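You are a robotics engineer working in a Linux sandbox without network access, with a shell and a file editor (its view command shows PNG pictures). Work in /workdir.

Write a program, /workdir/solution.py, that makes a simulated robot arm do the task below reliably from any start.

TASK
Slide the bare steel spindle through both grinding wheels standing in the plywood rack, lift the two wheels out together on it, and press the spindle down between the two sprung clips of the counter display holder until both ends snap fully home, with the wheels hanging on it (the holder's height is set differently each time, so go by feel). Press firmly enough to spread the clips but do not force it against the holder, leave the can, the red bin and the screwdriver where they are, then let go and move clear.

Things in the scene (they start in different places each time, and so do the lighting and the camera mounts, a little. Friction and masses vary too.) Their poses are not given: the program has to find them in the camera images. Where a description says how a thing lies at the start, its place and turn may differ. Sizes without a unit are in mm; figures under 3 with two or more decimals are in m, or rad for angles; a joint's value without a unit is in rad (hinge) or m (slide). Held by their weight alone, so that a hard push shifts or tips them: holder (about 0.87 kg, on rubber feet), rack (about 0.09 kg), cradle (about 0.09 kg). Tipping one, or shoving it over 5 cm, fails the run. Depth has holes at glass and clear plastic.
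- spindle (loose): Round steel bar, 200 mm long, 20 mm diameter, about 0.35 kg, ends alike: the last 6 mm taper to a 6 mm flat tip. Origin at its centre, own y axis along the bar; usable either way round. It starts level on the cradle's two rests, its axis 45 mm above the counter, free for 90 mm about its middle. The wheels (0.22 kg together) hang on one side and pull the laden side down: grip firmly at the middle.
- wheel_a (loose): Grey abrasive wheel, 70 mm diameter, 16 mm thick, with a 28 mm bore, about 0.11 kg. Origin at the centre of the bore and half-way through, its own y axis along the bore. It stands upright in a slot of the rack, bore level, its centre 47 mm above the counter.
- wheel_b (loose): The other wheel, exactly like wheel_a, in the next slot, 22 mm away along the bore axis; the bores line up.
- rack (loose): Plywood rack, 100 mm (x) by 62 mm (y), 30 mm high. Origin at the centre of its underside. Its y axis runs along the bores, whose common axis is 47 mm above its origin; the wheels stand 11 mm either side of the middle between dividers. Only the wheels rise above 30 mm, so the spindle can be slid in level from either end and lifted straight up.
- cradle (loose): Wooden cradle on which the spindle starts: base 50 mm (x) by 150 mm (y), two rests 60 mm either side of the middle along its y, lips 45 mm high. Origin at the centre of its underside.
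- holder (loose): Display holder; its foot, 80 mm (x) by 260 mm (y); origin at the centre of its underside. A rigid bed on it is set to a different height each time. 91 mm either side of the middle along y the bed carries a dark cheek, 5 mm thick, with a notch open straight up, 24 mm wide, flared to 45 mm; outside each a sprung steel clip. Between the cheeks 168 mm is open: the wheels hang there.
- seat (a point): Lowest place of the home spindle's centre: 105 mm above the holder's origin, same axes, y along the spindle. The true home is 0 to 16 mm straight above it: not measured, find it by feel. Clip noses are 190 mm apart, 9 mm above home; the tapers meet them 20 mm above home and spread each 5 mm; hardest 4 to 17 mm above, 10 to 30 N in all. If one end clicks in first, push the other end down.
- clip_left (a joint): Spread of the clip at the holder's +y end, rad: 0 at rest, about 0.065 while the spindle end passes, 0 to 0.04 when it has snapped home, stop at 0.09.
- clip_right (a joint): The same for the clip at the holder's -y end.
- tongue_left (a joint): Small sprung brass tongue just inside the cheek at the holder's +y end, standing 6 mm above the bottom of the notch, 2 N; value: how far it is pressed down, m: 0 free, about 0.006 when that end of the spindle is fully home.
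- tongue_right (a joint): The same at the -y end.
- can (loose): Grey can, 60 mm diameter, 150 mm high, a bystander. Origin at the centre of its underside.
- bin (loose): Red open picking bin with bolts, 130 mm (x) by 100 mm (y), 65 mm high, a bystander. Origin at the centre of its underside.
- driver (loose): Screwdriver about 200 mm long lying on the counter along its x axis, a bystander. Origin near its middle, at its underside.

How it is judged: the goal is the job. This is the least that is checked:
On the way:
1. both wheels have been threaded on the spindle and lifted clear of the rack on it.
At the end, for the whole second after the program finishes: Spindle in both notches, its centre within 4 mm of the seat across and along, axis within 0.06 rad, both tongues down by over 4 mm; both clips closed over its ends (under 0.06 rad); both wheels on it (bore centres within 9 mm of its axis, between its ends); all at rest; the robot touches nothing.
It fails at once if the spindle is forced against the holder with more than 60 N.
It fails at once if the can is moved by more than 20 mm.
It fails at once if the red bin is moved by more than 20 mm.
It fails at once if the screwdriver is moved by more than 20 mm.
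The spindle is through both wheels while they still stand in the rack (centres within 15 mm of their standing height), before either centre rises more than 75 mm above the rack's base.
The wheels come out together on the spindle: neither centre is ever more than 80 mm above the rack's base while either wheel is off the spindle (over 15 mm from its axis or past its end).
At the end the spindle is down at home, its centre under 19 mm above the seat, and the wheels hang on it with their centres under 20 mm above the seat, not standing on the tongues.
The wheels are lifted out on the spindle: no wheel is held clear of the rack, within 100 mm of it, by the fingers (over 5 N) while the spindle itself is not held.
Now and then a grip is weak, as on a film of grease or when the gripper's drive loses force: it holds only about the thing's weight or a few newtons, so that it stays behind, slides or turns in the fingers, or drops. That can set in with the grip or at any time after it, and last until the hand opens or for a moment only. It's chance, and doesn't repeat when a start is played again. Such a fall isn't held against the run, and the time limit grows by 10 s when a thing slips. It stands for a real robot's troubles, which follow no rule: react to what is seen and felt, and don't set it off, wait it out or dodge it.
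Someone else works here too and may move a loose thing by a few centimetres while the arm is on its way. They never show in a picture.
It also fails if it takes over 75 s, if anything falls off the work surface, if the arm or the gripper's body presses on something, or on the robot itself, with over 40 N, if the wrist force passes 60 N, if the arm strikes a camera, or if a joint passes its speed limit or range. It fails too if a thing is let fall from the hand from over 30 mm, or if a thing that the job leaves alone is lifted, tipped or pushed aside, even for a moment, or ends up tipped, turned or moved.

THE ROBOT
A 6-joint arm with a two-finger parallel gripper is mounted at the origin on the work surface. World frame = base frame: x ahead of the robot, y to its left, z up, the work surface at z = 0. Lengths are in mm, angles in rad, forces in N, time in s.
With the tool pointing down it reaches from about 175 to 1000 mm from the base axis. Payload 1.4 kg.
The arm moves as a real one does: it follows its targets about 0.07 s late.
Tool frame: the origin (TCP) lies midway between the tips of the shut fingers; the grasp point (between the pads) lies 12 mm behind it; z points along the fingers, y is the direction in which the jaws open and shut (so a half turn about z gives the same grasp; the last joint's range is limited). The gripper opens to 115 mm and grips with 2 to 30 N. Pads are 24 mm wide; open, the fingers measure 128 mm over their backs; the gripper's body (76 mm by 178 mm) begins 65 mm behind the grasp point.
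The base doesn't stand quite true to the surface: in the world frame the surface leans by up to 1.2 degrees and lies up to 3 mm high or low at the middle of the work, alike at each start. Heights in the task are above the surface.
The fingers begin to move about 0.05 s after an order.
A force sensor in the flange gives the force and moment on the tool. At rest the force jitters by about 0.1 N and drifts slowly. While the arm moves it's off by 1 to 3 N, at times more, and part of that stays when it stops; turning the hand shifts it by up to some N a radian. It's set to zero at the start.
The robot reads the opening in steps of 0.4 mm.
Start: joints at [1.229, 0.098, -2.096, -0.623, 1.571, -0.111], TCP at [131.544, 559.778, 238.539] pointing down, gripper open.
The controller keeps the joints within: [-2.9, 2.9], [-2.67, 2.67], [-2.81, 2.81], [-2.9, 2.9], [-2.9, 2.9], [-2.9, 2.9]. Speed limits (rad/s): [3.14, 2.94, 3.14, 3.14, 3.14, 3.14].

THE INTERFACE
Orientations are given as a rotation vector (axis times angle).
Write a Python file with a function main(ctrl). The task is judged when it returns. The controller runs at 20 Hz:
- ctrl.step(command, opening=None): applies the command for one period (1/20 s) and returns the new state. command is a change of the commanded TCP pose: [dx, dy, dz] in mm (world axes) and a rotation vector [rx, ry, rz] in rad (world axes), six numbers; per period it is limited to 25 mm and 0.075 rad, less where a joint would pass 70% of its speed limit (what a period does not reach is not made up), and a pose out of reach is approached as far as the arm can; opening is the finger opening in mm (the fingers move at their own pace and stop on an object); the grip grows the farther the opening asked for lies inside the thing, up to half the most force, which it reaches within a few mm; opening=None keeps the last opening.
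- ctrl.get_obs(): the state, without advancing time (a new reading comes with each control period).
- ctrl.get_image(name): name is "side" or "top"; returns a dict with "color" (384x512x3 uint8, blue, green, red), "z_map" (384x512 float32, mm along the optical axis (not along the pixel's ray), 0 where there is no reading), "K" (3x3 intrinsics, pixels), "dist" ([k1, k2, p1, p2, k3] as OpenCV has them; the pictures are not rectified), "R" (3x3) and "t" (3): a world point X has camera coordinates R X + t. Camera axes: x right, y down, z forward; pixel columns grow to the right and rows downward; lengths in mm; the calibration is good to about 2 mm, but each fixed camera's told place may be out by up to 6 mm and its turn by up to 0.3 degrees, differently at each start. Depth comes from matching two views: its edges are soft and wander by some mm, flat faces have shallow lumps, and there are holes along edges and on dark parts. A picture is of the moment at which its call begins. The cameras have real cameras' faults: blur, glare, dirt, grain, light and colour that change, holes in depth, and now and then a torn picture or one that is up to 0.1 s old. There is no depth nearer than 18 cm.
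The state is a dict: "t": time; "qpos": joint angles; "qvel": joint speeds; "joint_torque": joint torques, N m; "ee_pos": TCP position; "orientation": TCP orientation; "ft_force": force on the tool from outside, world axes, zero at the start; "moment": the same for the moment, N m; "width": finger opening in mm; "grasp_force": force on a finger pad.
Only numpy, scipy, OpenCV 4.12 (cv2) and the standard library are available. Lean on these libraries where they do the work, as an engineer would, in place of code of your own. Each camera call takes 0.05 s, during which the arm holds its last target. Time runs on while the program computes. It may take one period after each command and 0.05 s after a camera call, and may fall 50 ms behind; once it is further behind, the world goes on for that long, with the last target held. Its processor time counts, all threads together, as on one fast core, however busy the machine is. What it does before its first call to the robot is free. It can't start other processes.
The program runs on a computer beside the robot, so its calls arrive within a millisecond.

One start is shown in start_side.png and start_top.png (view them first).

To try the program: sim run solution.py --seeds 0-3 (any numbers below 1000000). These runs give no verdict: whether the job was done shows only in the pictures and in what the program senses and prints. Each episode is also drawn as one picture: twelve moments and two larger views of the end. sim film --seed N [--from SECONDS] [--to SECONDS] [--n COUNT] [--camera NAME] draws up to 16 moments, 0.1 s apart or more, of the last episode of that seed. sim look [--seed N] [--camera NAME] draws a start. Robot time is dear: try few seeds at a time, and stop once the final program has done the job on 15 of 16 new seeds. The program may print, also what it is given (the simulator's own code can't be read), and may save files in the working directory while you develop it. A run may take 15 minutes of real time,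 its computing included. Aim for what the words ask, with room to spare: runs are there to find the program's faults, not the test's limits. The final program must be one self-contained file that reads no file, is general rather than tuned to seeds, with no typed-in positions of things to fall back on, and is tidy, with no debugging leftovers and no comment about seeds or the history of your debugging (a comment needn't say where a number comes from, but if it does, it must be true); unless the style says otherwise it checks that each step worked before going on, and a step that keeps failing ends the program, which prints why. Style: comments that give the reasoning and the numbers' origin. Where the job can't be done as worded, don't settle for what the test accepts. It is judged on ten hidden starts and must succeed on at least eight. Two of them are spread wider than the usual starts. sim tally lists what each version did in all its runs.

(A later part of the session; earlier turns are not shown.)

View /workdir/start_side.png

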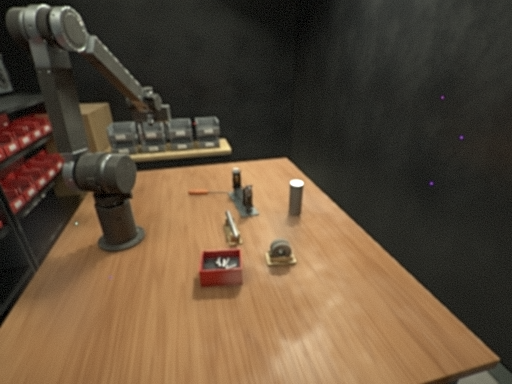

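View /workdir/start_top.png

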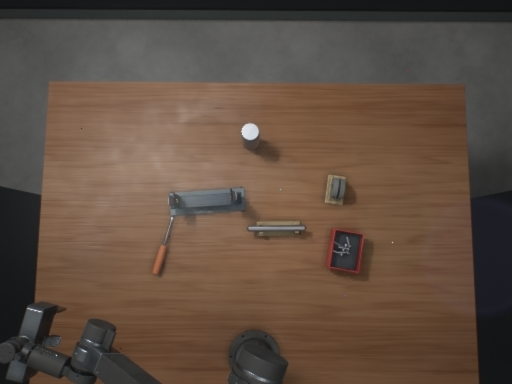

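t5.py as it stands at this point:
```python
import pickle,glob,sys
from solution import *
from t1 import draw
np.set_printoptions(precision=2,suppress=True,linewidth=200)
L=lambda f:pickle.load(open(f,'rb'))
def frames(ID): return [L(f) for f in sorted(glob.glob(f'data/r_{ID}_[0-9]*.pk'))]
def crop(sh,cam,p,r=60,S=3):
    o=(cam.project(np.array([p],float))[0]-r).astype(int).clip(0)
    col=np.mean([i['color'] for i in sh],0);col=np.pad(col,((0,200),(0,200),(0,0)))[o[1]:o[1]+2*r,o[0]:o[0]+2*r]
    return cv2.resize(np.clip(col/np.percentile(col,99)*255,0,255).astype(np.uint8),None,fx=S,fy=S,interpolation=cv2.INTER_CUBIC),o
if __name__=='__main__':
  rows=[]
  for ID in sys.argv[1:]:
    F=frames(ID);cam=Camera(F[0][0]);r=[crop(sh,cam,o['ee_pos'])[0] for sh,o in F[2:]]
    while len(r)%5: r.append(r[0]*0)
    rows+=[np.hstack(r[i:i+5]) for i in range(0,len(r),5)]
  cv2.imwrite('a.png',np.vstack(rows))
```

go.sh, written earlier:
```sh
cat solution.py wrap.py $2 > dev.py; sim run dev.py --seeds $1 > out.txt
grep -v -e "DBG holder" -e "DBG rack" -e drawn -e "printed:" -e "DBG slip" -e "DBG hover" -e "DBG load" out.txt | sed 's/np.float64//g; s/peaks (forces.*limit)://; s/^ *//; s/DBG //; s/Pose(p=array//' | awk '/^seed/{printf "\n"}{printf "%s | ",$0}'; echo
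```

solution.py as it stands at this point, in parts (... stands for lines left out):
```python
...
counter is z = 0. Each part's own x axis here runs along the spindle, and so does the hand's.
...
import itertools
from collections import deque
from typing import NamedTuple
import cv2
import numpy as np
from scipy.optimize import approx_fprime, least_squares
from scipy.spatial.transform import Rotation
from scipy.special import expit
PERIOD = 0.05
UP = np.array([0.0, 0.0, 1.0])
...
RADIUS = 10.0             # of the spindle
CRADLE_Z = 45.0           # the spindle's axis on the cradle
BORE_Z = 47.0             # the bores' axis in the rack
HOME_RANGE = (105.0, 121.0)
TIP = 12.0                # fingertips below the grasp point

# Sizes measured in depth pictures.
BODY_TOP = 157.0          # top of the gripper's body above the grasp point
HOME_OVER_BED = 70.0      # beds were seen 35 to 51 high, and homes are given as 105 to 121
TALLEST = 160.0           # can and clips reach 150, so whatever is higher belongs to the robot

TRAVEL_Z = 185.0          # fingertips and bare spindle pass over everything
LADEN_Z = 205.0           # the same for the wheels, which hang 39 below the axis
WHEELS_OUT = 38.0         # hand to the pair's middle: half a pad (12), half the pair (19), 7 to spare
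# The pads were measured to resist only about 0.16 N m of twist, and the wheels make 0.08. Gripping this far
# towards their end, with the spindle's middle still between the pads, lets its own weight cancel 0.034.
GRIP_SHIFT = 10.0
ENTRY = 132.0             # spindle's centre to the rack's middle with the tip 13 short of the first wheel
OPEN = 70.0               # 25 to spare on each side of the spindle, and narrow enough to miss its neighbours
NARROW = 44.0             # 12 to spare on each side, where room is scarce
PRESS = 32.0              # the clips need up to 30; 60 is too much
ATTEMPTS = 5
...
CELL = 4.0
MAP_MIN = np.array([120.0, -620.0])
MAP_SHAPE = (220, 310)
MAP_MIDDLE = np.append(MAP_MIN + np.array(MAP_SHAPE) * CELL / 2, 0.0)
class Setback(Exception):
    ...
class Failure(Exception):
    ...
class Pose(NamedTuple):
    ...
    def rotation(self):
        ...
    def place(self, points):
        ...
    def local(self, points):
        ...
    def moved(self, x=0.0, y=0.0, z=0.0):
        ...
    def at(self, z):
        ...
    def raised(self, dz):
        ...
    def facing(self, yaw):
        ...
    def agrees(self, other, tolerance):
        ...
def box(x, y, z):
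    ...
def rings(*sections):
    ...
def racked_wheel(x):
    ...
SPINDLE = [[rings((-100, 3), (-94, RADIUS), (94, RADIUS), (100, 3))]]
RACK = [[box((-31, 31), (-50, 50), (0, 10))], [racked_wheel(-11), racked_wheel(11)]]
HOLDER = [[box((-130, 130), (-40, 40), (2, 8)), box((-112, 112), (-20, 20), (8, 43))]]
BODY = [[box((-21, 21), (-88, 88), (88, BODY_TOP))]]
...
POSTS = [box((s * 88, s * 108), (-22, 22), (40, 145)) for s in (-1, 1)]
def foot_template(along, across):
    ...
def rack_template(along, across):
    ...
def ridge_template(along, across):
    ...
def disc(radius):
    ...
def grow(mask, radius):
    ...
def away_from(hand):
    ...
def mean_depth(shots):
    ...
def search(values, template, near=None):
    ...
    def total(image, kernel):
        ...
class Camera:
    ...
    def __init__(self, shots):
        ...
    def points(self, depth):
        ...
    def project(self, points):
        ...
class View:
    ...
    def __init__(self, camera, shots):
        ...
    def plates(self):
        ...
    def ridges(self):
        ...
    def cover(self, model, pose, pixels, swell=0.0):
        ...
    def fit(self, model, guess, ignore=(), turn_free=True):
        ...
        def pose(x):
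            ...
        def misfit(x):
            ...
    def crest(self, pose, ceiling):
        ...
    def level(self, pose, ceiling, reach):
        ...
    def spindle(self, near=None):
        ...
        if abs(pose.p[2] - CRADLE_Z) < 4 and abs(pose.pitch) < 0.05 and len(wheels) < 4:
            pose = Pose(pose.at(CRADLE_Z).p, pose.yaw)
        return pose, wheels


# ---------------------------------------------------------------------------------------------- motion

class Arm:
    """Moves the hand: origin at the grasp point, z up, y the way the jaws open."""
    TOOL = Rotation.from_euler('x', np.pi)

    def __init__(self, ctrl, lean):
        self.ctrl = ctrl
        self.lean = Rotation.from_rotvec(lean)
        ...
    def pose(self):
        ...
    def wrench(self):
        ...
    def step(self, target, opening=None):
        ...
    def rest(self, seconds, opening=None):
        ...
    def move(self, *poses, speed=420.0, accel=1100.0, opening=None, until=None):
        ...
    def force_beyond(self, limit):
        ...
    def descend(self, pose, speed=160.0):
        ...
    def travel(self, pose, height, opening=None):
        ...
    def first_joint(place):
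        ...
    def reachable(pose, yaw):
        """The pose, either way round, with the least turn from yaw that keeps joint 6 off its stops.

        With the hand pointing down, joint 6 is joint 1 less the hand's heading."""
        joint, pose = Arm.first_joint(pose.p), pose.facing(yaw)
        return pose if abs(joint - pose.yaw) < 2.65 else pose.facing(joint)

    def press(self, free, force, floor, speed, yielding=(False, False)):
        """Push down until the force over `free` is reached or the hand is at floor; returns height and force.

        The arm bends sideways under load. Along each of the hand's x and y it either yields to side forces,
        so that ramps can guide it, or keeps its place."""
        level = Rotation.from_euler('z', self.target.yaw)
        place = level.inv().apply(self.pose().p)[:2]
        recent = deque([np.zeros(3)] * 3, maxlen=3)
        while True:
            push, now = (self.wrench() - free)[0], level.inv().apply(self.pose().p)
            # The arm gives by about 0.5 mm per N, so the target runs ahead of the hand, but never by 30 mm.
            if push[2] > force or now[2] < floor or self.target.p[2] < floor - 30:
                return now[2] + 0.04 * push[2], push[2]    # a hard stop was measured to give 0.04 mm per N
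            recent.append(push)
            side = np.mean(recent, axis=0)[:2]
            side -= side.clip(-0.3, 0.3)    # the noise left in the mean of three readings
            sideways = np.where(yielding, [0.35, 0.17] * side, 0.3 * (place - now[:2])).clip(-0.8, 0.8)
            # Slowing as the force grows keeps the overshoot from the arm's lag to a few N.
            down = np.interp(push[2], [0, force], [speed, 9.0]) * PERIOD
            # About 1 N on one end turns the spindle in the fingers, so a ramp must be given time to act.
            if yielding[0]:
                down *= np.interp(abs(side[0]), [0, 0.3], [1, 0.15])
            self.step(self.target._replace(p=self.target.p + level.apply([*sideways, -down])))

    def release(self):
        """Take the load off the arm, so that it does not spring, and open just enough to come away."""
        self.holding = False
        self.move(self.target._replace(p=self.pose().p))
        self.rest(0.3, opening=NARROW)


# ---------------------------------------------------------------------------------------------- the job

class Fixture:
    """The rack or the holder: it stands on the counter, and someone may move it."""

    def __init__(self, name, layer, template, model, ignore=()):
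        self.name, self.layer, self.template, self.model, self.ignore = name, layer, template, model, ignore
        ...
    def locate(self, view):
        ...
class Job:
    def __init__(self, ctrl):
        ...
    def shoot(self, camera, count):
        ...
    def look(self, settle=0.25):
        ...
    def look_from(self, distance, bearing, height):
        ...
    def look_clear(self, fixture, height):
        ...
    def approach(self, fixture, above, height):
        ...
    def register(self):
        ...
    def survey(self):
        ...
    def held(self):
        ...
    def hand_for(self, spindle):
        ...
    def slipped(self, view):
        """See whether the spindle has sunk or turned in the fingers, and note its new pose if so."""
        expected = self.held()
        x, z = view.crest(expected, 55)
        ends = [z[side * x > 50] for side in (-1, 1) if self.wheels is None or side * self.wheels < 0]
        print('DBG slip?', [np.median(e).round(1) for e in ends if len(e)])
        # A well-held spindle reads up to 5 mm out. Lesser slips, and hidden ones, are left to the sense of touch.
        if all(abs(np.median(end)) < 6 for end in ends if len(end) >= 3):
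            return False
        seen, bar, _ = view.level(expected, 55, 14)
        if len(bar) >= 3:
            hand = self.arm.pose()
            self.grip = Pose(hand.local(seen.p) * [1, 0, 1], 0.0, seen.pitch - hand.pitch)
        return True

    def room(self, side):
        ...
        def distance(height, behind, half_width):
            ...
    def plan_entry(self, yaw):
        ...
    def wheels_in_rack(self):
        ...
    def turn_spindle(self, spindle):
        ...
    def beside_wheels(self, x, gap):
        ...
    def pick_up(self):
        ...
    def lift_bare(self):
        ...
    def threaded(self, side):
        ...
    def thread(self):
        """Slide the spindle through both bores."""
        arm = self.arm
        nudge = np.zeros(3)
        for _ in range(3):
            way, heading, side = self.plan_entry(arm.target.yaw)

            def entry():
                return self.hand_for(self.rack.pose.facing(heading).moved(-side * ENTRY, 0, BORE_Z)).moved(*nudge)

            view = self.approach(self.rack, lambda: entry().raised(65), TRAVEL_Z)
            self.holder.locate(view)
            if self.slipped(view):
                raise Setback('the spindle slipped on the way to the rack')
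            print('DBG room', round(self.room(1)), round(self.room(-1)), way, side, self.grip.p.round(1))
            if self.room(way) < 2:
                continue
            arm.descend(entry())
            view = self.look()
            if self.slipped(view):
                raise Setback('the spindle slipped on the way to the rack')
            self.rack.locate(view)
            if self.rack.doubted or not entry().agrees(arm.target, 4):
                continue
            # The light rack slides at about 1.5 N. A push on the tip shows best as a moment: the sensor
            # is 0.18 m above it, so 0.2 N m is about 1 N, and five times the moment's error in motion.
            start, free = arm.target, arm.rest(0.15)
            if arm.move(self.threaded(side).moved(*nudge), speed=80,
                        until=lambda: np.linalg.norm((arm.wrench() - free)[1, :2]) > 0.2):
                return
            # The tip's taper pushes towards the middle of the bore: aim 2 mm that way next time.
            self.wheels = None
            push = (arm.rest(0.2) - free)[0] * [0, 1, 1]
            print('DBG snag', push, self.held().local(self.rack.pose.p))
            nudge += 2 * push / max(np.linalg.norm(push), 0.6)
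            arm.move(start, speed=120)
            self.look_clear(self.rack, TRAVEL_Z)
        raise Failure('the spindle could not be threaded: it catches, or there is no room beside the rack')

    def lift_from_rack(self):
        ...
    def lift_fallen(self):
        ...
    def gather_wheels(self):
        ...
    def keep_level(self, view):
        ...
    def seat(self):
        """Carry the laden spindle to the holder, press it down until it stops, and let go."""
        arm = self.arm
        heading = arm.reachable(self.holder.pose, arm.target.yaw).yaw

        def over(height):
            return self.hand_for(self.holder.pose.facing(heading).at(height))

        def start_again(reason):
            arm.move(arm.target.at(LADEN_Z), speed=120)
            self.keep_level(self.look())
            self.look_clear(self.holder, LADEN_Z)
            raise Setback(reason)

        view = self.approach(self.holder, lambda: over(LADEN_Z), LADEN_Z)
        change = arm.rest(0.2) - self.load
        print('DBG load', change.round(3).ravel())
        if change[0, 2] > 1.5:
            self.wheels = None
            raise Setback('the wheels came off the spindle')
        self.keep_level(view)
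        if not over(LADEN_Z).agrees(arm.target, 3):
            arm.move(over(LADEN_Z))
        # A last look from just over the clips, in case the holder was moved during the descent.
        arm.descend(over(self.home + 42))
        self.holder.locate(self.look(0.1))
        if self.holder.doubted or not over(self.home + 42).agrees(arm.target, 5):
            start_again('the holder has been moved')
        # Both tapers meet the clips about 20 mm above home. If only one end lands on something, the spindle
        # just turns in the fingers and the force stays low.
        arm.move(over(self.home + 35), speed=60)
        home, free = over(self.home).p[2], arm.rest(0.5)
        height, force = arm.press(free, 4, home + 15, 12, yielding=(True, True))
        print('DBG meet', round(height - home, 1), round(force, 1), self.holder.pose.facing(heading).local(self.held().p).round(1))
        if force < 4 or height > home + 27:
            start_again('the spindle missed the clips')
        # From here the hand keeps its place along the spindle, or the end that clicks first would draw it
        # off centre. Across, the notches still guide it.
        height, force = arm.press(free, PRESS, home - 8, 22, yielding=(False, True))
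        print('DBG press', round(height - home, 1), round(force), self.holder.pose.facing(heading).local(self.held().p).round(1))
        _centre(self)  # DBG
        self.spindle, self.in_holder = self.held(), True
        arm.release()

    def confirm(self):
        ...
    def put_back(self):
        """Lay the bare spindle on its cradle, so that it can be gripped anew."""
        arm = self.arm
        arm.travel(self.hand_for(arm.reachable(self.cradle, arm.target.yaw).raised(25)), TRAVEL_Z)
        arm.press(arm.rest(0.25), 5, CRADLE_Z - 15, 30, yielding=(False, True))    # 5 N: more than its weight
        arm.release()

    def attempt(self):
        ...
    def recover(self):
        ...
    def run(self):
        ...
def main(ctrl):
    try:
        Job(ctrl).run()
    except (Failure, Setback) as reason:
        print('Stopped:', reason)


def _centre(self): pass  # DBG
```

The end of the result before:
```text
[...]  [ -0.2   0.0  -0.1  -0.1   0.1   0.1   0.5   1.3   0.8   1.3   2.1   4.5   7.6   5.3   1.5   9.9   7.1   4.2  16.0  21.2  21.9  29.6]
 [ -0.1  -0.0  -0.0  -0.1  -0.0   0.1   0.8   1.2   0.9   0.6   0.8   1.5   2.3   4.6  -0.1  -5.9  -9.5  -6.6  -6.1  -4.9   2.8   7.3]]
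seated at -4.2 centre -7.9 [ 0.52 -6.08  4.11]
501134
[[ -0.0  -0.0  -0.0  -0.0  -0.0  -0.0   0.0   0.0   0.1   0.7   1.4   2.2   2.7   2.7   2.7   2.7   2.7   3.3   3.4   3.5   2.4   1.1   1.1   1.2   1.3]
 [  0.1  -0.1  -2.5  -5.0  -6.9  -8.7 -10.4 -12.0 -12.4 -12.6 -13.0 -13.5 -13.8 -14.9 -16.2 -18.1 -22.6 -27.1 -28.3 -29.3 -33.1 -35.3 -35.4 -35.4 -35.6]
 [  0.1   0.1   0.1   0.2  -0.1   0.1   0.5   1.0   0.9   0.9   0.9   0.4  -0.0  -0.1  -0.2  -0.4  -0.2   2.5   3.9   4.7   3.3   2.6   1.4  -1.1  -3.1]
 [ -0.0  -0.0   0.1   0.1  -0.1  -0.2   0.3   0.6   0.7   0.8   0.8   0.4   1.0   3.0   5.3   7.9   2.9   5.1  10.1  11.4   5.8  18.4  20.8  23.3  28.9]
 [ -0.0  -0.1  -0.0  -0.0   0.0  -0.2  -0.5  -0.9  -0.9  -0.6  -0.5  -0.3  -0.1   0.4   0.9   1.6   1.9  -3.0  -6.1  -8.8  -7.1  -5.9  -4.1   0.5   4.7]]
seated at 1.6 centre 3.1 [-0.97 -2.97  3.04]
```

```bash
cd /workdir; cat > t10.py <<'E'
from t5 import *
import io,contextlib
rows=[]
for f in sorted(glob.glob('data/g*.pk')):
    d=L(f);cam=Camera(d['top']);v=View(cam,d['top']);H=Fixture('h',View.plates,foot_template,HOLDER,POSTS)
    with contextlib.redirect_stdout(io.StringIO()):H.locate(v)
    h=H.pose;P=h.local(v.points);bed=np.median(P[(abs(P[:,:2])<[60,12]).all(1),2]);m=(abs(P[:,1])<15)&(P[:,2]>bed+78)&(abs(P[:,0])<130)
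    print(h.p[1].round(),[np.median(P[m&(P[:,0]*s>0),0]).round(1) for s in(-1,1)])
    col=np.mean([i['color'] for i in d['top']],0);col=np.clip((col/np.percentile(col[100:250,100:400],99))**.7*255,0,255).astype(np.uint8);r=[]
    for s in(1,-1):
        o=(cam.project(h.place([[s*105,0,60]]))[0]-[19,19]).astype(int);im=cv2.resize(col[o[1]:o[1]+38,o[0]:o[0]+38],None,fx=10,fy=10,interpolation=cv2.INTER_CUBIC)
        draw(im,cam,[[HOLDER[0][0]]],h.p,h.rotation,10,o,(0,255,0));draw(im,cam,[[box((s*84,s*88.5),(-8,8),(bed+65,bed+66))]],h.p,h.rotation,10,o,(0,0,255));r.append(im)
    rows.append(np.hstack(r))
cv2.imwrite('a.png',np.vstack([np.hstack(rows[i:i+2]) for i in(0,2,4,8)]))
E
python3 t10.py
```

View /workdir/a.png

```text
-169.0 [np.float64(-99.6), np.float64(98.5)]
245.0 [np.float64(-101.1), np.float64(99.9)]
232.0 [np.float64(-101.4), np.float64(101.4)]
218.0 [np.float64(-102.1), np.float64(102.3)]
-182.0 [np.float64(-103.5), np.float64(100.2)]
-216.0 [np.float64(-103.7), np.float64(101.0)]
257.0 [np.float64(-100.6), np.float64(100.2)]
-206.0 [np.float64(-106.0), np.float64(102.4)]
313.0 [np.float64(-103.3), np.float64(101.1)]
315.0 [np.float64(-100.7), np.float64(105.3)]
```

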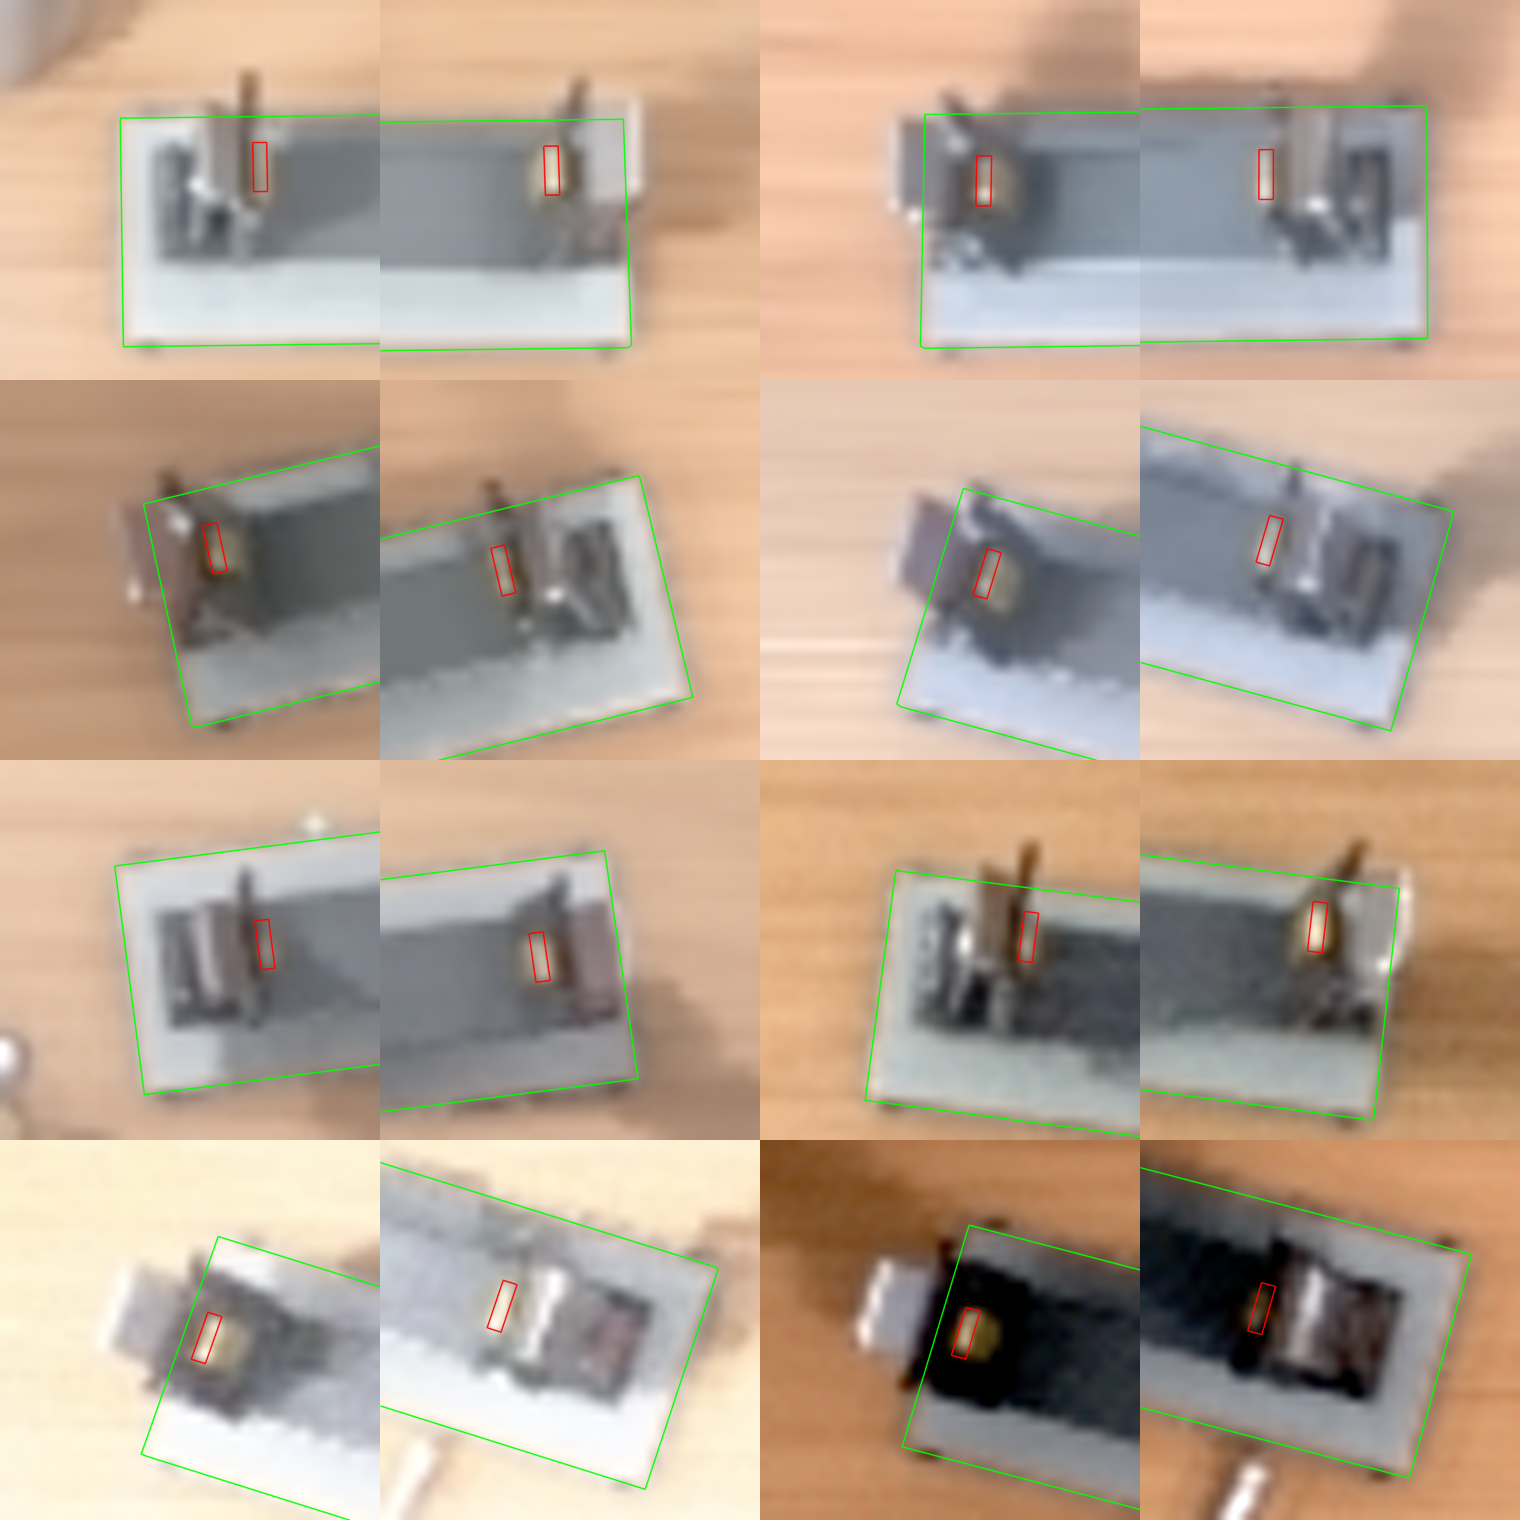

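```bash
cd /workdir; grep -A12 "^seed 9" out.txt | grep "slip"; python3 - <<'E'
exec(open('edit.py').read())
span("    def press(","    def release(",'''    def press(self, free, force, floor, speed, steer_along=False, yield_across=False):
        """Push down until the force over `free` is reached or the hand is at floor; returns height and force.

        The arm bends sideways under load, so the hand is held to its place. With yield_across it follows
        forces across the spindle instead; with steer_along it draws away from an end that lands first."""
        level = Rotation.from_euler('z', self.target.yaw)
        place = level.inv().apply(self.pose().p)[:2]
        recent = deque([np.zeros((2, 3))] * 3, maxlen=3)
        while True:
            recent.append(self.wrench() - free)
            push, now = recent[-1][0, 2], level.inv().apply(self.pose().p)
            # The arm gives by about 0.5 mm per N, so the target runs ahead of the hand, but never by 30 mm.
            if push > force or now[2] < floor or self.target.p[2] < floor - 30:
                return now[2] + 0.04 * push, push    # a hard stop was measured to give 0.04 mm per N
            (along, across, up), moment = np.mean(recent, axis=0)
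            sideways = 0.3 * (place - now[:2])
            # Slowing as the force grows keeps the overshoot from the arm's lag to a few N.
            down = np.interp(push, [0, force], [speed, 9.0]) * PERIOD
            if yield_across:
                sideways[1] = 0.17 * beyond(across, 0.3)    # 0.3 N: the noise left in the mean
            if steer_along:
                # A ramp pushes the end inwards, but hardly if friction is high; the twist on the pads tells
                # which end it is in any case. About 1 N on one end turns the spindle in the fingers, so
                # the descent all but waits while the hand draws away.
                twist = moment[1] + SENSOR_ARM * along
                touching = up > 0.6 or abs(moment[1]) > 0.04
                lead = touching * beyond(along + twist / SENSOR_ARM, 0.4)
                sideways[0] = np.clip(0.25 * lead, -0.35, 0.35)
                down *= np.interp(abs(lead), [0, 0.4], [1, 0.15])
            self.step(self.target._replace(p=self.target.p + level.apply([*sideways.clip(-0.8, 0.8), -down])))

''')
rep("class Arm:",'''def beyond(value, noise):
    return value - np.clip(value, -noise, noise)


class Arm:''')
rep("HOME_OVER_BED =","HOME_OVER_BED =") if 0 else None
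rep("TRAVEL_Z = 185.0 ","SENSOR_ARM = 0.19         # m from the force sensor down to the spindle: measured moment over side force\n\nTRAVEL_Z = 185.0 ")
rep("arm.press(free, 4, home + 15, 12, yielding=(True, True))","arm.press(free, 5, home + 15, 12, steer_along=True, yield_across=True)")
rep("if force < 4 or","if force < 5 or")
s=s.replace("yielding=(False, True)","yield_across=True")
rep('''        # A well-held spindle reads up to 5 mm out. Lesser slips, and hidden ones, are left to the sense of touch.
        if all(abs(np.median(end)) < 6 for end in ends if len(end) >= 3):''','''        # A well-held spindle reads from 2 mm low to 6 high. Lesser slips, and hidden ones, are left to touch.
        if all(-5 < np.median(end) < 7.5 for end in ends if len(end) >= 3):''')
rep("so 0.2 N m is about 1 N","so 0.2 N m is about 1 N")
rep("is 0.18 m above it","is far above it")
rep("        _centre(self)  # DBG\n","");rep("\n\ndef _centre(self): pass  # DBG\n","")
rep("self.holder.pose.facing(heading).local(self.held().p).round(1))\n        if force < 5","self.holder.pose.facing(heading).local(self.held().p).round(1), 'world y', round(self.holder.pose.p[1]), round((self.held().p - self.holder.pose.p)[1], 1))\n        if force < 5")
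save()
E
sed -i "s/ -e \"DBG load\"/ -e \"DBG load\" -e \"DBG wheels\"/" go.sh; rm data/r_*; bash go.sh 19,22-28
```

```text
    DBG slip? [np.float64(3.6), np.float64(-8.3)]
    Setback: the spindle slipped as it was lifted DBG 9.3667

seed 19: ran (33.22 s, 1.62 s of it while the program computed) | {'wrist_N': 34.15, 'joint_speed': 0.37} | ID 812804 | reg [3.6 4.9 2.4] 0.7 110.2 | room 69 218 1 1 [-10.1   0.   -1.3] | meet 19.7 5.1 [ -2.3  -0.6 129.7] world y -230 -2.3 | press 1.1 32 [ -4.   -1.  110.1] | felt [-0.7 -0.7] | survey ([ 514.69465945, -230.26891277,  112.23948871]), yaw=(1.4616673933434576), pitch=(0.0)) [28. 36. 44. 52. 60.] True 15 [2. 2.] | Done: the spindle is home with both wheels on it. | 
seed 22: ran (34.22 s, 1.47 s of it while the program computed) | {'wrist_N': 31.76, 'joint_speed': 0.4} | ID 871304 | reg [-4.5 -1.   4. ] 0.78 112.8 | room 40 272 1 1 [-10.1   0.   -1.2] | meet 19.5 5.4 [  0.   -0.4 132.1] world y -188 -0.1 | press 1.1 32 [ -0.2  -0.6 112.7] | felt [0.9 1.3] | survey ([ 680.46163108, -188.11814621,  113.8268213 ]), yaw=(1.2982059817444018), pitch=(0.0)) [28. 36. 44. 52. 60. 68.] True 16 [1. 1.] | Done: the spindle is home with both wheels on it. | 
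seed 23: ran (33.66 s, 1.51 s of it while the program computed) | {'wrist_N': 33.97, 'joint_speed': 0.39}; upsets: ['holder was moved 27 mm at 5.5 s'] | ID 812833 | reg [ 1.5 -1.6  2.9] 0.72 115.7 | room 78 30 1 1 [-10.1   0.   -1.2] | meet 18.9 5.1 [  3.8  -0.9 134.4] world y 190 3.9 | press 0.5 34 [  3.4  -0.4 114.9] | felt [-0.5 -0.7] | survey ([614.76276215, 190.23456406, 117.74088791]), yaw=(1.700277181224926), pitch=(0.009999666686665238)) [36. 44. 52. 60. 68.] True 16 [1. 3.] | Done: the spindle is home with both wheels on it. | 
seed 24: ran (33.7 s, 1.5 s of it while the program computed) | {'wrist_N': 30.03, 'joint_speed': 0.38}; upsets: ['holder was moved 35 mm at 5.8 s'] | ID 829351 | reg [-4.8  7.2  2.5] 0.79 114.9 | room 70 0 1 1 [-10.1   0.   -1. ] | meet 18.6 5.2 [  0.2  -1.1 133.3] world y 315 0.4 | press -0.1 33 [  0.3  -2.6 113.4] | felt [-1.7 -1.8] | survey ([504.98570247, 314.09602566, 117.9256771 ]), yaw=(1.7200682024954068), pitch=(0.019997333973150535)) [28. 36. 44. 52. 60. 68.] True 16 [1. 5.] | Done: the spindle is home with both wheels on it. | 
seed 25: ran (34.18 s, 1.68 s of it while the program computed) | {'wrist_N': 30.92, 'joint_speed': 0.42} | ID 338296 | reg [-5.3 -0.9  1.6] 0.79 105.3 | room 1 188 -1 1 [-10.1  -0.   -1.3] | meet 19.7 5.4 [ -1.1   0.6 124.8] world y -131 1.0 | press 1.2 34 [ -1.4   2.  105.1] | felt [-1.6 -1.8] | survey ([ 537.26086358, -131.00325439,  106.27080766]), yaw=(1.342278194237249), pitch=(-0.009999666686665238)) [-60. -52. -44. -36. -28.] True 15 [2. 0.] | Done: the spindle is home with both wheels on it. | 
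seed 26: ran (36.09 s, 1.59 s of it while the program computed) | {'wrist_N': 31.0, 'joint_speed': 0.42} | ID 579779 | reg [-7.   3.2  2.2] 0.81 117.2 | room 70 0 1 1 [-10.    0.   -1.2] | meet 19.5 5.2 [  1.5  -0.3 136.4] world y 245 1.5 | press 1.6 34 [  1.2  -0.2 117.4] | felt [-0.4 -0.4] | survey ([626.56862744, 245.41848677, 119.15440081]), yaw=(1.5995092753107378), pitch=(0.0)) [28. 36. 44. 52. 60. 68.] True 16 [2. 2.] | Done: the spindle is home with both wheels on it. | 
seed 27: ran (37.95 s, 1.65 s of it while the program computed) | {'wrist_N': 30.87, 'joint_speed': 0.45}; upsets: ['holder was moved 32 mm at 18.4 s'] | ID 896711 | reg [ 4.3 -3.6  3.5] 0.8 120.0 | room 91 78 1 1 [-10.    0.   -1.1] | meet 19.8 5.5 [  0.6  -0.4 139.6] world y 183 0.6 | press 1.7 34 [  0.8  -2.2 120.3] | felt [0.7 0.4] | survey ([625.7179218 , 182.58277253, 120.98642507]), yaw=(1.449391850819197), pitch=(0.019997333973150535)) [28. 36. 44. 52. 60. 68.] True 16 [-1.  3.] | Done: the spindle is home with both wheels on it. | 
seed 28: ran (33.95 s, 1.6 s of it while the program computed) | {'wrist_N': 34.99, 'joint_speed': 0.51} | ID 737379 | reg [-2.6  4.3  2.7] 0.82 105.8 | room 96 175 1 -1 [10.1 -0.  -1.2] | meet 19.4 5.2 [  3.8   0.9 125. ] world y -221 -3.8 | press 0.8 35 [  5.5   0.7 105.4] | felt [-0.5 -0.9] | survey ([ 518.89678578, -221.26525839,  107.83018129]), yaw=(1.5930861713054039), pitch=(0.0)) [28. 36. 44. 52. 60.] True 16 [2. 2.] | Done: the spindle is home with both wheels on it. | 8 run |
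```

```bash
cd /workdir; python3 - <<'E'
exec(open('edit.py').read())
span("    def release(","# ---------------------------------------------------------------------------------------------- the job",'''    def release(self, centred=None):
        """Take the load off the arm, so that it does not spring, and open just enough to come away.

        If a pose is given, the hand first slides along the spindle until it is abreast of that."""
        self.holding = False
        self.move(self.target._replace(p=self.pose().p))
        for _ in range(12 if centred else 0):
            error = centred.local(self.pose().p)[0]
            self.step(self.target.moved(np.clip(-0.25 * error, -0.5, 0.5)))
        print('DBG recentred', centred and centred.local(self.pose().p).round(1))
        self.rest(0.3, opening=NARROW)


''')
rep('''        height, force = arm.press(free, PRESS''','''        centred = arm.pose()
        height, force = arm.press(free, PRESS''')
rep('''self.held(), True
        arm.release()''','''self.held(), True
        arm.release(centred)''')
save()
E
mk(){ cat > inj_$1.py <<E

def _inject(s,t,op):
    s.k=getattr(s,'k',0)
    if '$2' in t or s.k: s.k+=1
    if op is not None and s.k>$3: s.done=True
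    if getattr(s,'done',0): return op
    if $3<=s.k<$3+$4: return $5
    if s.k==$3+$4: return 0
    return op
E
}
mk a thread/approach/travel 22 400 19.75
mk b seat/approach/travel 28 400 19.75
mk c lift_from_rack 1 400 19.6
mk d seat/approach/travel 28 3 19.6
mk e seat/descend 8 400 19.75
for p in a:30 b:31 c:32 d:33 e:34; do bash go.sh ${p#*:} inj_${p%:*}.py; done; ls -t pics | head -5
```

```text

seed 30: ran (43.75 s, 1.8 s of it while the program computed) | {'wrist_N': 32.79, 'joint_speed': 0.51} | ID 490014 | reg [-5.1 -4.4  2.9] 0.8 118.1 | room 35 149 1 -1 [10.  -0.  -1.1] | recentred None | Setback: the wheels did not come up on the spindle 16.7833 | survey ([608.35412266, 244.62790642,  36.        ]), yaw=(1.4822102336773306), pitch=(0.29225708866815636)) [36. 44. 52. 60. 68. 76.] False 0 [10. 10.] | meet 20.0 5.1 [  4.3   0.8 138. ] world y -167 -4.3 | press 1.5 35 [  5.7   0.5 118.3] | recentred [ -0.8  -0.1 -19.2] | felt [-0.9 -1.1] | survey ([ 545.1365468 , -166.79972185,  118.14265237]), yaw=(1.5128191353538933), pitch=(0.0)) [20. 28. 36. 44. 52. 60.] True 16 [0. 0.] | Done: the spindle is home with both wheels on it. | 1 run | 

seed 31: ran (32.83 s, 1.73 s of it while the program computed) | {'wrist_N': 8.12, 'joint_speed': 0.39}; upsets: ['holder was moved 18 mm at 19.1 s'] | ID 491506 | reg [6.1 2.9 2.4] 0.79 115.6 | room 0 134 -1 -1 [10.  0. -1.] | Setback: the wheels came off the spindle 23.9667 | recentred None | survey ([5.74491744e+02, 2.06172153e-01, 3.90951517e+01]), yaw=(2.026537771416978), pitch=(0.3097029445424562)) [] False 1 [-17.  37.] | Stopped: the wheels are neither both on the spindle nor both in the rack | 1 run | 

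seed 32: ran (56.53 s, 2.08 s of it while the program computed) | {'wrist_N': 30.27, 'joint_speed': 0.42} | ID 172258 | reg [-0.1  9.7  2.3] 0.81 116.2 | room 113 0 1 -1 [10.  -0.  -1.1] | recentred None | Setback: the wheels did not come up on the spindle 17.525 | survey ([ 675.44557567, -180.97784788,   33.98242445]), yaw=(1.2775545763357163), pitch=(0.19776161320025867)) [36. 44. 52. 60. 68. 76.] False 1 [ 31. -15.] | meet 15.0 3.9 [-6.80e+00  1.00e-01  1.31e+02] world y 277 6.7 | Setback: the spindle missed the clips 38.3083 | meet 17.7 5.6 [ -7.2   0.7 133.7] world y 275 7.2 | press -0.8 33 [ -8.1   2.4 114. ] | recentred [  0.5   1.7 -19.2] | felt [-1.9 -1.9] | survey ([522.96023675, 278.5548208 , 118.21977995]), yaw=(1.7676937152863117), pitch=(0.019997333973150535)) [20. 28. 36. 44. 52. 60.] True 15 [0. 4.] | Done: the spindle is home with both wheels on it. | 1 run | 

seed 33: ran (38.38 s, 1.57 s of it while the program computed) | {'wrist_N': 31.04, 'joint_speed': 0.45}; upsets: ['holder was moved 18 mm at 18.8 s'] | ID 286231 | reg [-2.   0.7  3. ] 0.62 114.9 | room 73 49 1 -1 [ 9.8 -0.  -1.4] | meet 19.1 6.0 [  1.2   0.7 133.7] world y 374 -1.3 | press 0.9 35 [  0.3   0.8 114.3] | recentred [  0.2   0.1 -18.9] | felt [-1.1 -1.1] | survey ([502.47305806, 374.05539953, 115.9194295 ]), yaw=(1.3892643138086511), pitch=(0.009999666686665238)) [20. 28. 36. 44. 52. 60.] True 15 [0. 2.] | Done: the spindle is home with both wheels on it. | 1 run | 

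seed 34: ran (38.09 s, 1.69 s of it while the program computed) | {'wrist_N': 31.26, 'joint_speed': 0.39} | ID 105199 | reg [-0.4 -3.5  2.5] 0.81 111.1 | room 31 218 1 1 [-10.1   0.   -1. ] | room 41 219 1 1 [-10.1   0.   -1. ] | meet 22.8 5.1 [  1.2  -0.2 133.7] world y -269 1.2 | press -7.6 12 [  1.2  -0.6 103. ] | recentred [  0.2   0.2 -31.3] | felt [0.6 0.5] | survey ([ 584.16458396, -268.71658835,  114.09155916]), yaw=(1.5856387296488286), pitch=(0.0)) [28. 36. 44. 52. 60.] True 15 [3. 3.] | Done: the spindle is home with both wheels on it. | 1 run | 
film_61_34.png
film_60_33.png
film_59_32.png
film_58_31.png
film_57_30.png
```

```bash
cd /workdir; grep -e "DBG rack" -e room out.txt; python3 - <<'E'
exec(open('edit.py').read())
rep('''            start_again('the spindle missed the clips')''','''            # Whatever way the hand was steered, the spindle lies that much off in it: start from there.
            self.grip = self.grip.moved(-self.holder.pose.facing(heading).local(self.held().p)[0])
            start_again('the spindle missed the clips')''')
save()
E
mk(){ cat > inj_$1.py <<E

def _inject(s,t,op):
    s.k=getattr(s,'k',0)
    if '$2' in t or s.k: s.k+=1
    if $3<=s.k<$3+$4: return $5
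    if s.k==$3+$4: return 0
    return op
E
}
mk f thread/approach/travel 24 4 23
mk g seat/approach/travel 28 4 23
mk h seat/descend 3 4 23
mk i seat/approach/travel 6 4 23
for p in f:35-36 g:37-38 h:39-40 i:41; do bash go.sh ${p#*:} inj_${p%:*}.py; done
```

```text
    DBG rack 1.0 None
    DBG rack 1.0 (array([-0.,  0.,  0.]), np.float64(0.008))
    DBG rack 0.73 (array([-0.7,  0.4,  0. ]), np.float64(-0.0))
    DBG room 31 218 1 1 [-10.1   0.   -1. ]
    DBG rack 0.89 (array([ 2.3, -0.5,  0. ]), np.float64(-0.061))
    DBG rack 0.67 (array([-2.9,  0.8,  0. ]), np.float64(0.067))
    DBG room 41 219 1 1 [-10.1   0.   -1. ]
    DBG rack 0.86 (array([-0.5,  0. ,  0. ]), np.float64(0.001))
    DBG rack 1.0 (array([-4.9,  0.1,  0. ]), np.float64(0.048))

seed 35: ran (39.71 s, 2.61 s of it while the program computed) | {'wrist_N': 30.44, 'joint_speed': 0.48}; upsets: ['holder was moved 22 mm at 4.3 s'] | ID 822262 | reg [-0.1  0.7  5.7] 0.79 105.8 | Setback: the spindle left the fingers 10.6833 | survey ([594.05605973,  42.69723783,  12.        ]), yaw=(1.5743404502471992), pitch=(0.0)) [] False 0 [10. 10.] | Setback: something is in the way below the hand 17.2 | survey ([594.13288238,  42.57696396,  12.        ]), yaw=(1.5728749042181442), pitch=(-0.009999666686665238)) [] False 1 [-15.  33.] | Setback: something is in the way below the hand 24.2583 | survey ([594.11116562,  42.46627961,  12.        ]), yaw=(1.574457750700672), pitch=(0.0)) [] False 0 [10. 10.] | Setback: something is in the way below the hand 31.3333 | survey ([594.10184575,  42.55705721,  12.        ]), yaw=(1.5751151174373763), pitch=(0.0)) [] False 1 [-19.  35.] | Setback: something is in the way below the hand 38.4083 | Stopped: too many setbacks, the last: something is in the way below the hand | 
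seed 36: ran (44.36 s, 2.01 s of it while the program computed) | {'wrist_N': 30.8, 'joint_speed': 0.39} | ID 806796 | reg [-2.6 -2.2  3.7] 0.82 116.2 | Setback: the spindle left the fingers 10.8333 | survey ([ 513.89147344, -210.70382021,   11.        ]), yaw=(1.4846325084260295), pitch=(0.0)) [] False 1 [ 34. -20.] | room 80 48 1 1 [-9.8  0.  -5.1] | meet 20.2 5.1 [-3.300e+00 -1.000e-01  1.362e+02] world y 304 -3.3 | press 1.9 33 [ -2.8  -1.  116.7] | recentred [  0.3  -1.2 -19. ] | felt [0.2 0. ] | survey ([566.21051786, 303.90215976, 118.20351764]), yaw=(1.4205253442252685), pitch=(0.0)) [28. 36. 44. 52. 60. 68.] True 16 [2. 2.] | Done: the spindle is home with both wheels on it. | 2 run | 

seed 37: ran (42.75 s, 2.0 s of it while the program computed) | {'wrist_N': 33.22, 'joint_speed': 0.5} | ID 195445 | reg [1.8 3.2 4.8] 0.78 110.1 | room 26 148 1 -1 [10.  -0.  -1.2] | Setback: the spindle left the fingers 18.3833 | survey ([701.64620993, -98.67811303,  27.        ]), yaw=(1.3859519270032288), pitch=(0.16865492887306666)) [36. 44. 52. 60.] False 0 [10. 10.] | meet 21.9 5.3 [ -2.3   0.6 131.8] world y -150 2.2 | press 3.4 33 [ -1.3   1.  112.3] | recentred [ -0.5   0.3 -19.5] | felt [1.9 1.5] | survey ([ 570.84356603, -150.5668941 ,  113.13420389]), yaw=(1.3907123311712732), pitch=(0.0)) [44. 52. 60.] True 18 [3. 3.] | Stopped: the wheels are neither both on the spindle nor both in the rack | 
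seed 38: ran (46.86 s, 1.96 s of it while the program computed) | {'wrist_N': 30.97, 'joint_speed': 0.38}; upsets: ['holder was moved 34 mm at 7.0 s'] | ID 183804 | reg [6.  2.2 2.9] 0.78 120.8 | room 106 230 1 1 [-10.    0.   -1.1] | Setback: the spindle left the fingers 18.45 | survey ([611.86864484,  17.27306311,  24.        ]), yaw=(1.3572630119629727), pitch=(0.14865559549973617)) [44. 52. 60. 68. 76.] False 1 [-18.  38.] | meet 19.5 5.6 [ -0.4  -0.7 140.1] world y -339 -0.5 | press 1.1 33 [ -2.   -1.  120.8] | recentred [  0.7  -0.2 -18.8] | felt [-0.6 -0.4] | survey ([ 553.9177977 , -338.48843633,  122.81667129]), yaw=(1.5362120995190793), pitch=(0.0)) [28. 36. 44. 52.] True 17 [2. 2.] | Done: the spindle is home with both wheels on it. | 2 run | 

seed 39: ran (32.02 s, 1.67 s of it while the program computed) | {'wrist_N': 30.02, 'joint_speed': 0.38} | ID 33473 | reg [-0.7 -2.4  5.5] 0.79 113.9 | room 0 140 -1 -1 [ 9.8  0.  -1. ] | Setback: something is in the way below the hand 20.225 | Setback: the spindle left the fingers 20.275 | survey ([ 541.79862244, -333.31031993,  116.86212805]), yaw=(1.8349712289698337), pitch=(-0.0299910048568779)) [-76. -68. -60. -52. -44. -36.] True 16 [6. 0.] | felt [2.2 2.1] | survey ([ 541.64836709, -333.838763  ,  115.86212805]), yaw=(1.8350524477815677), pitch=(-0.009999666686665238)) [-76. -68. -60. -52. -44. -36.] True 15 [3. 1.] | Done: the spindle is home with both wheels on it. | 
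seed 40: ran (33.32 s, 1.67 s of it while the program computed) | {'wrist_N': 30.05, 'joint_speed': 0.42} | ID 24926 | reg [-8.1 -4.3  1.8] 0.79 115.5 | room 50 92 1 1 [-10.2   0.   -1.2] | Setback: something is in the way below the hand 20.6833 | Setback: the spindle left the fingers 20.7333 | survey ([607.16243379, 239.27614262, 116.46377573]), yaw=(1.6290049641740385), pitch=(0.0)) [28. 36. 44. 52. 60. 68.] True 16 [1. 1.] | felt [-0.3 -0.7] | survey ([607.27635317, 239.33517672, 116.46377573]), yaw=(1.6292753194095668), pitch=(0.0)) [28. 36. 44. 52. 60. 68.] True 16 [1. 1.] | Done: the spindle is home with both wheels on it. | 2 run | 

seed 41: ran (57.48 s, 2.03 s of it while the program computed) | {'wrist_N': 31.39, 'joint_speed': 0.54}; upsets: ['holder was moved 15 mm at 3.1 s'] | ID 962641 | reg [-5.   2.5  3.1] 0.8 117.5 | room 145 210 1 -1 [ 9.9 -0.  -1.3] | Setback: the spindle left the fingers 17.0667 | survey ([599.65191398, 316.40649724,  35.07914172]), yaw=(2.1002375181399255), pitch=(0.2722577552948259)) [44. 52. 60. 68. 76.] False 1 [-16.  32.] | meet 15.0 1.2 [ 4.500e+00 -1.000e-01  1.325e+02] world y -180 -4.5 | tilt 0.23656179437376496 ([ 5.81054659,  0.        , -2.07149044]), yaw=0.0, pitch=(0.23554498072086333)) | Setback: the spindle missed the clips 41.1333 | meet 21.8 5.7 [ -1.9   0.5 139. ] world y -180 1.8 | press 3.2 34 [ -1.7   1.9 119.4] | recentred [  0.1   0.7 -19.4] | felt [1.1 0.8] | survey ([ 501.5523917 , -180.09516814,  119.47066779]), yaw=(1.4698415894163908), pitch=(-0.019997333973150535)) [28. 36. 44. 52.] True 16 [4. 0.] | Done: the spindle is home with both wheels on it. | 1 run |
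```

```bash
cd /workdir; python3 - <<'E'
from t5 import *
r=[]
for ID,k,p in ((822262,4,[594,42,0]),(195445,7,[700,-98,0]),(195445,-1,[570,-150,100]),(183804,7,[611,17,0]),(183804,-1,[553,-338,100]),(962641,7,[599,316,0]),(962641,-1,[501,-180,100]),(33473,-1,[541,-333,100])):
    F=frames(ID);cam=Camera(F[0][0]);r.append(crop(F[k][0],cam,p,45,5)[0])
cv2.imwrite('a.png',np.vstack([np.hstack(r[:4]),np.hstack(r[4:])]))
E
```

View /workdir/a.png

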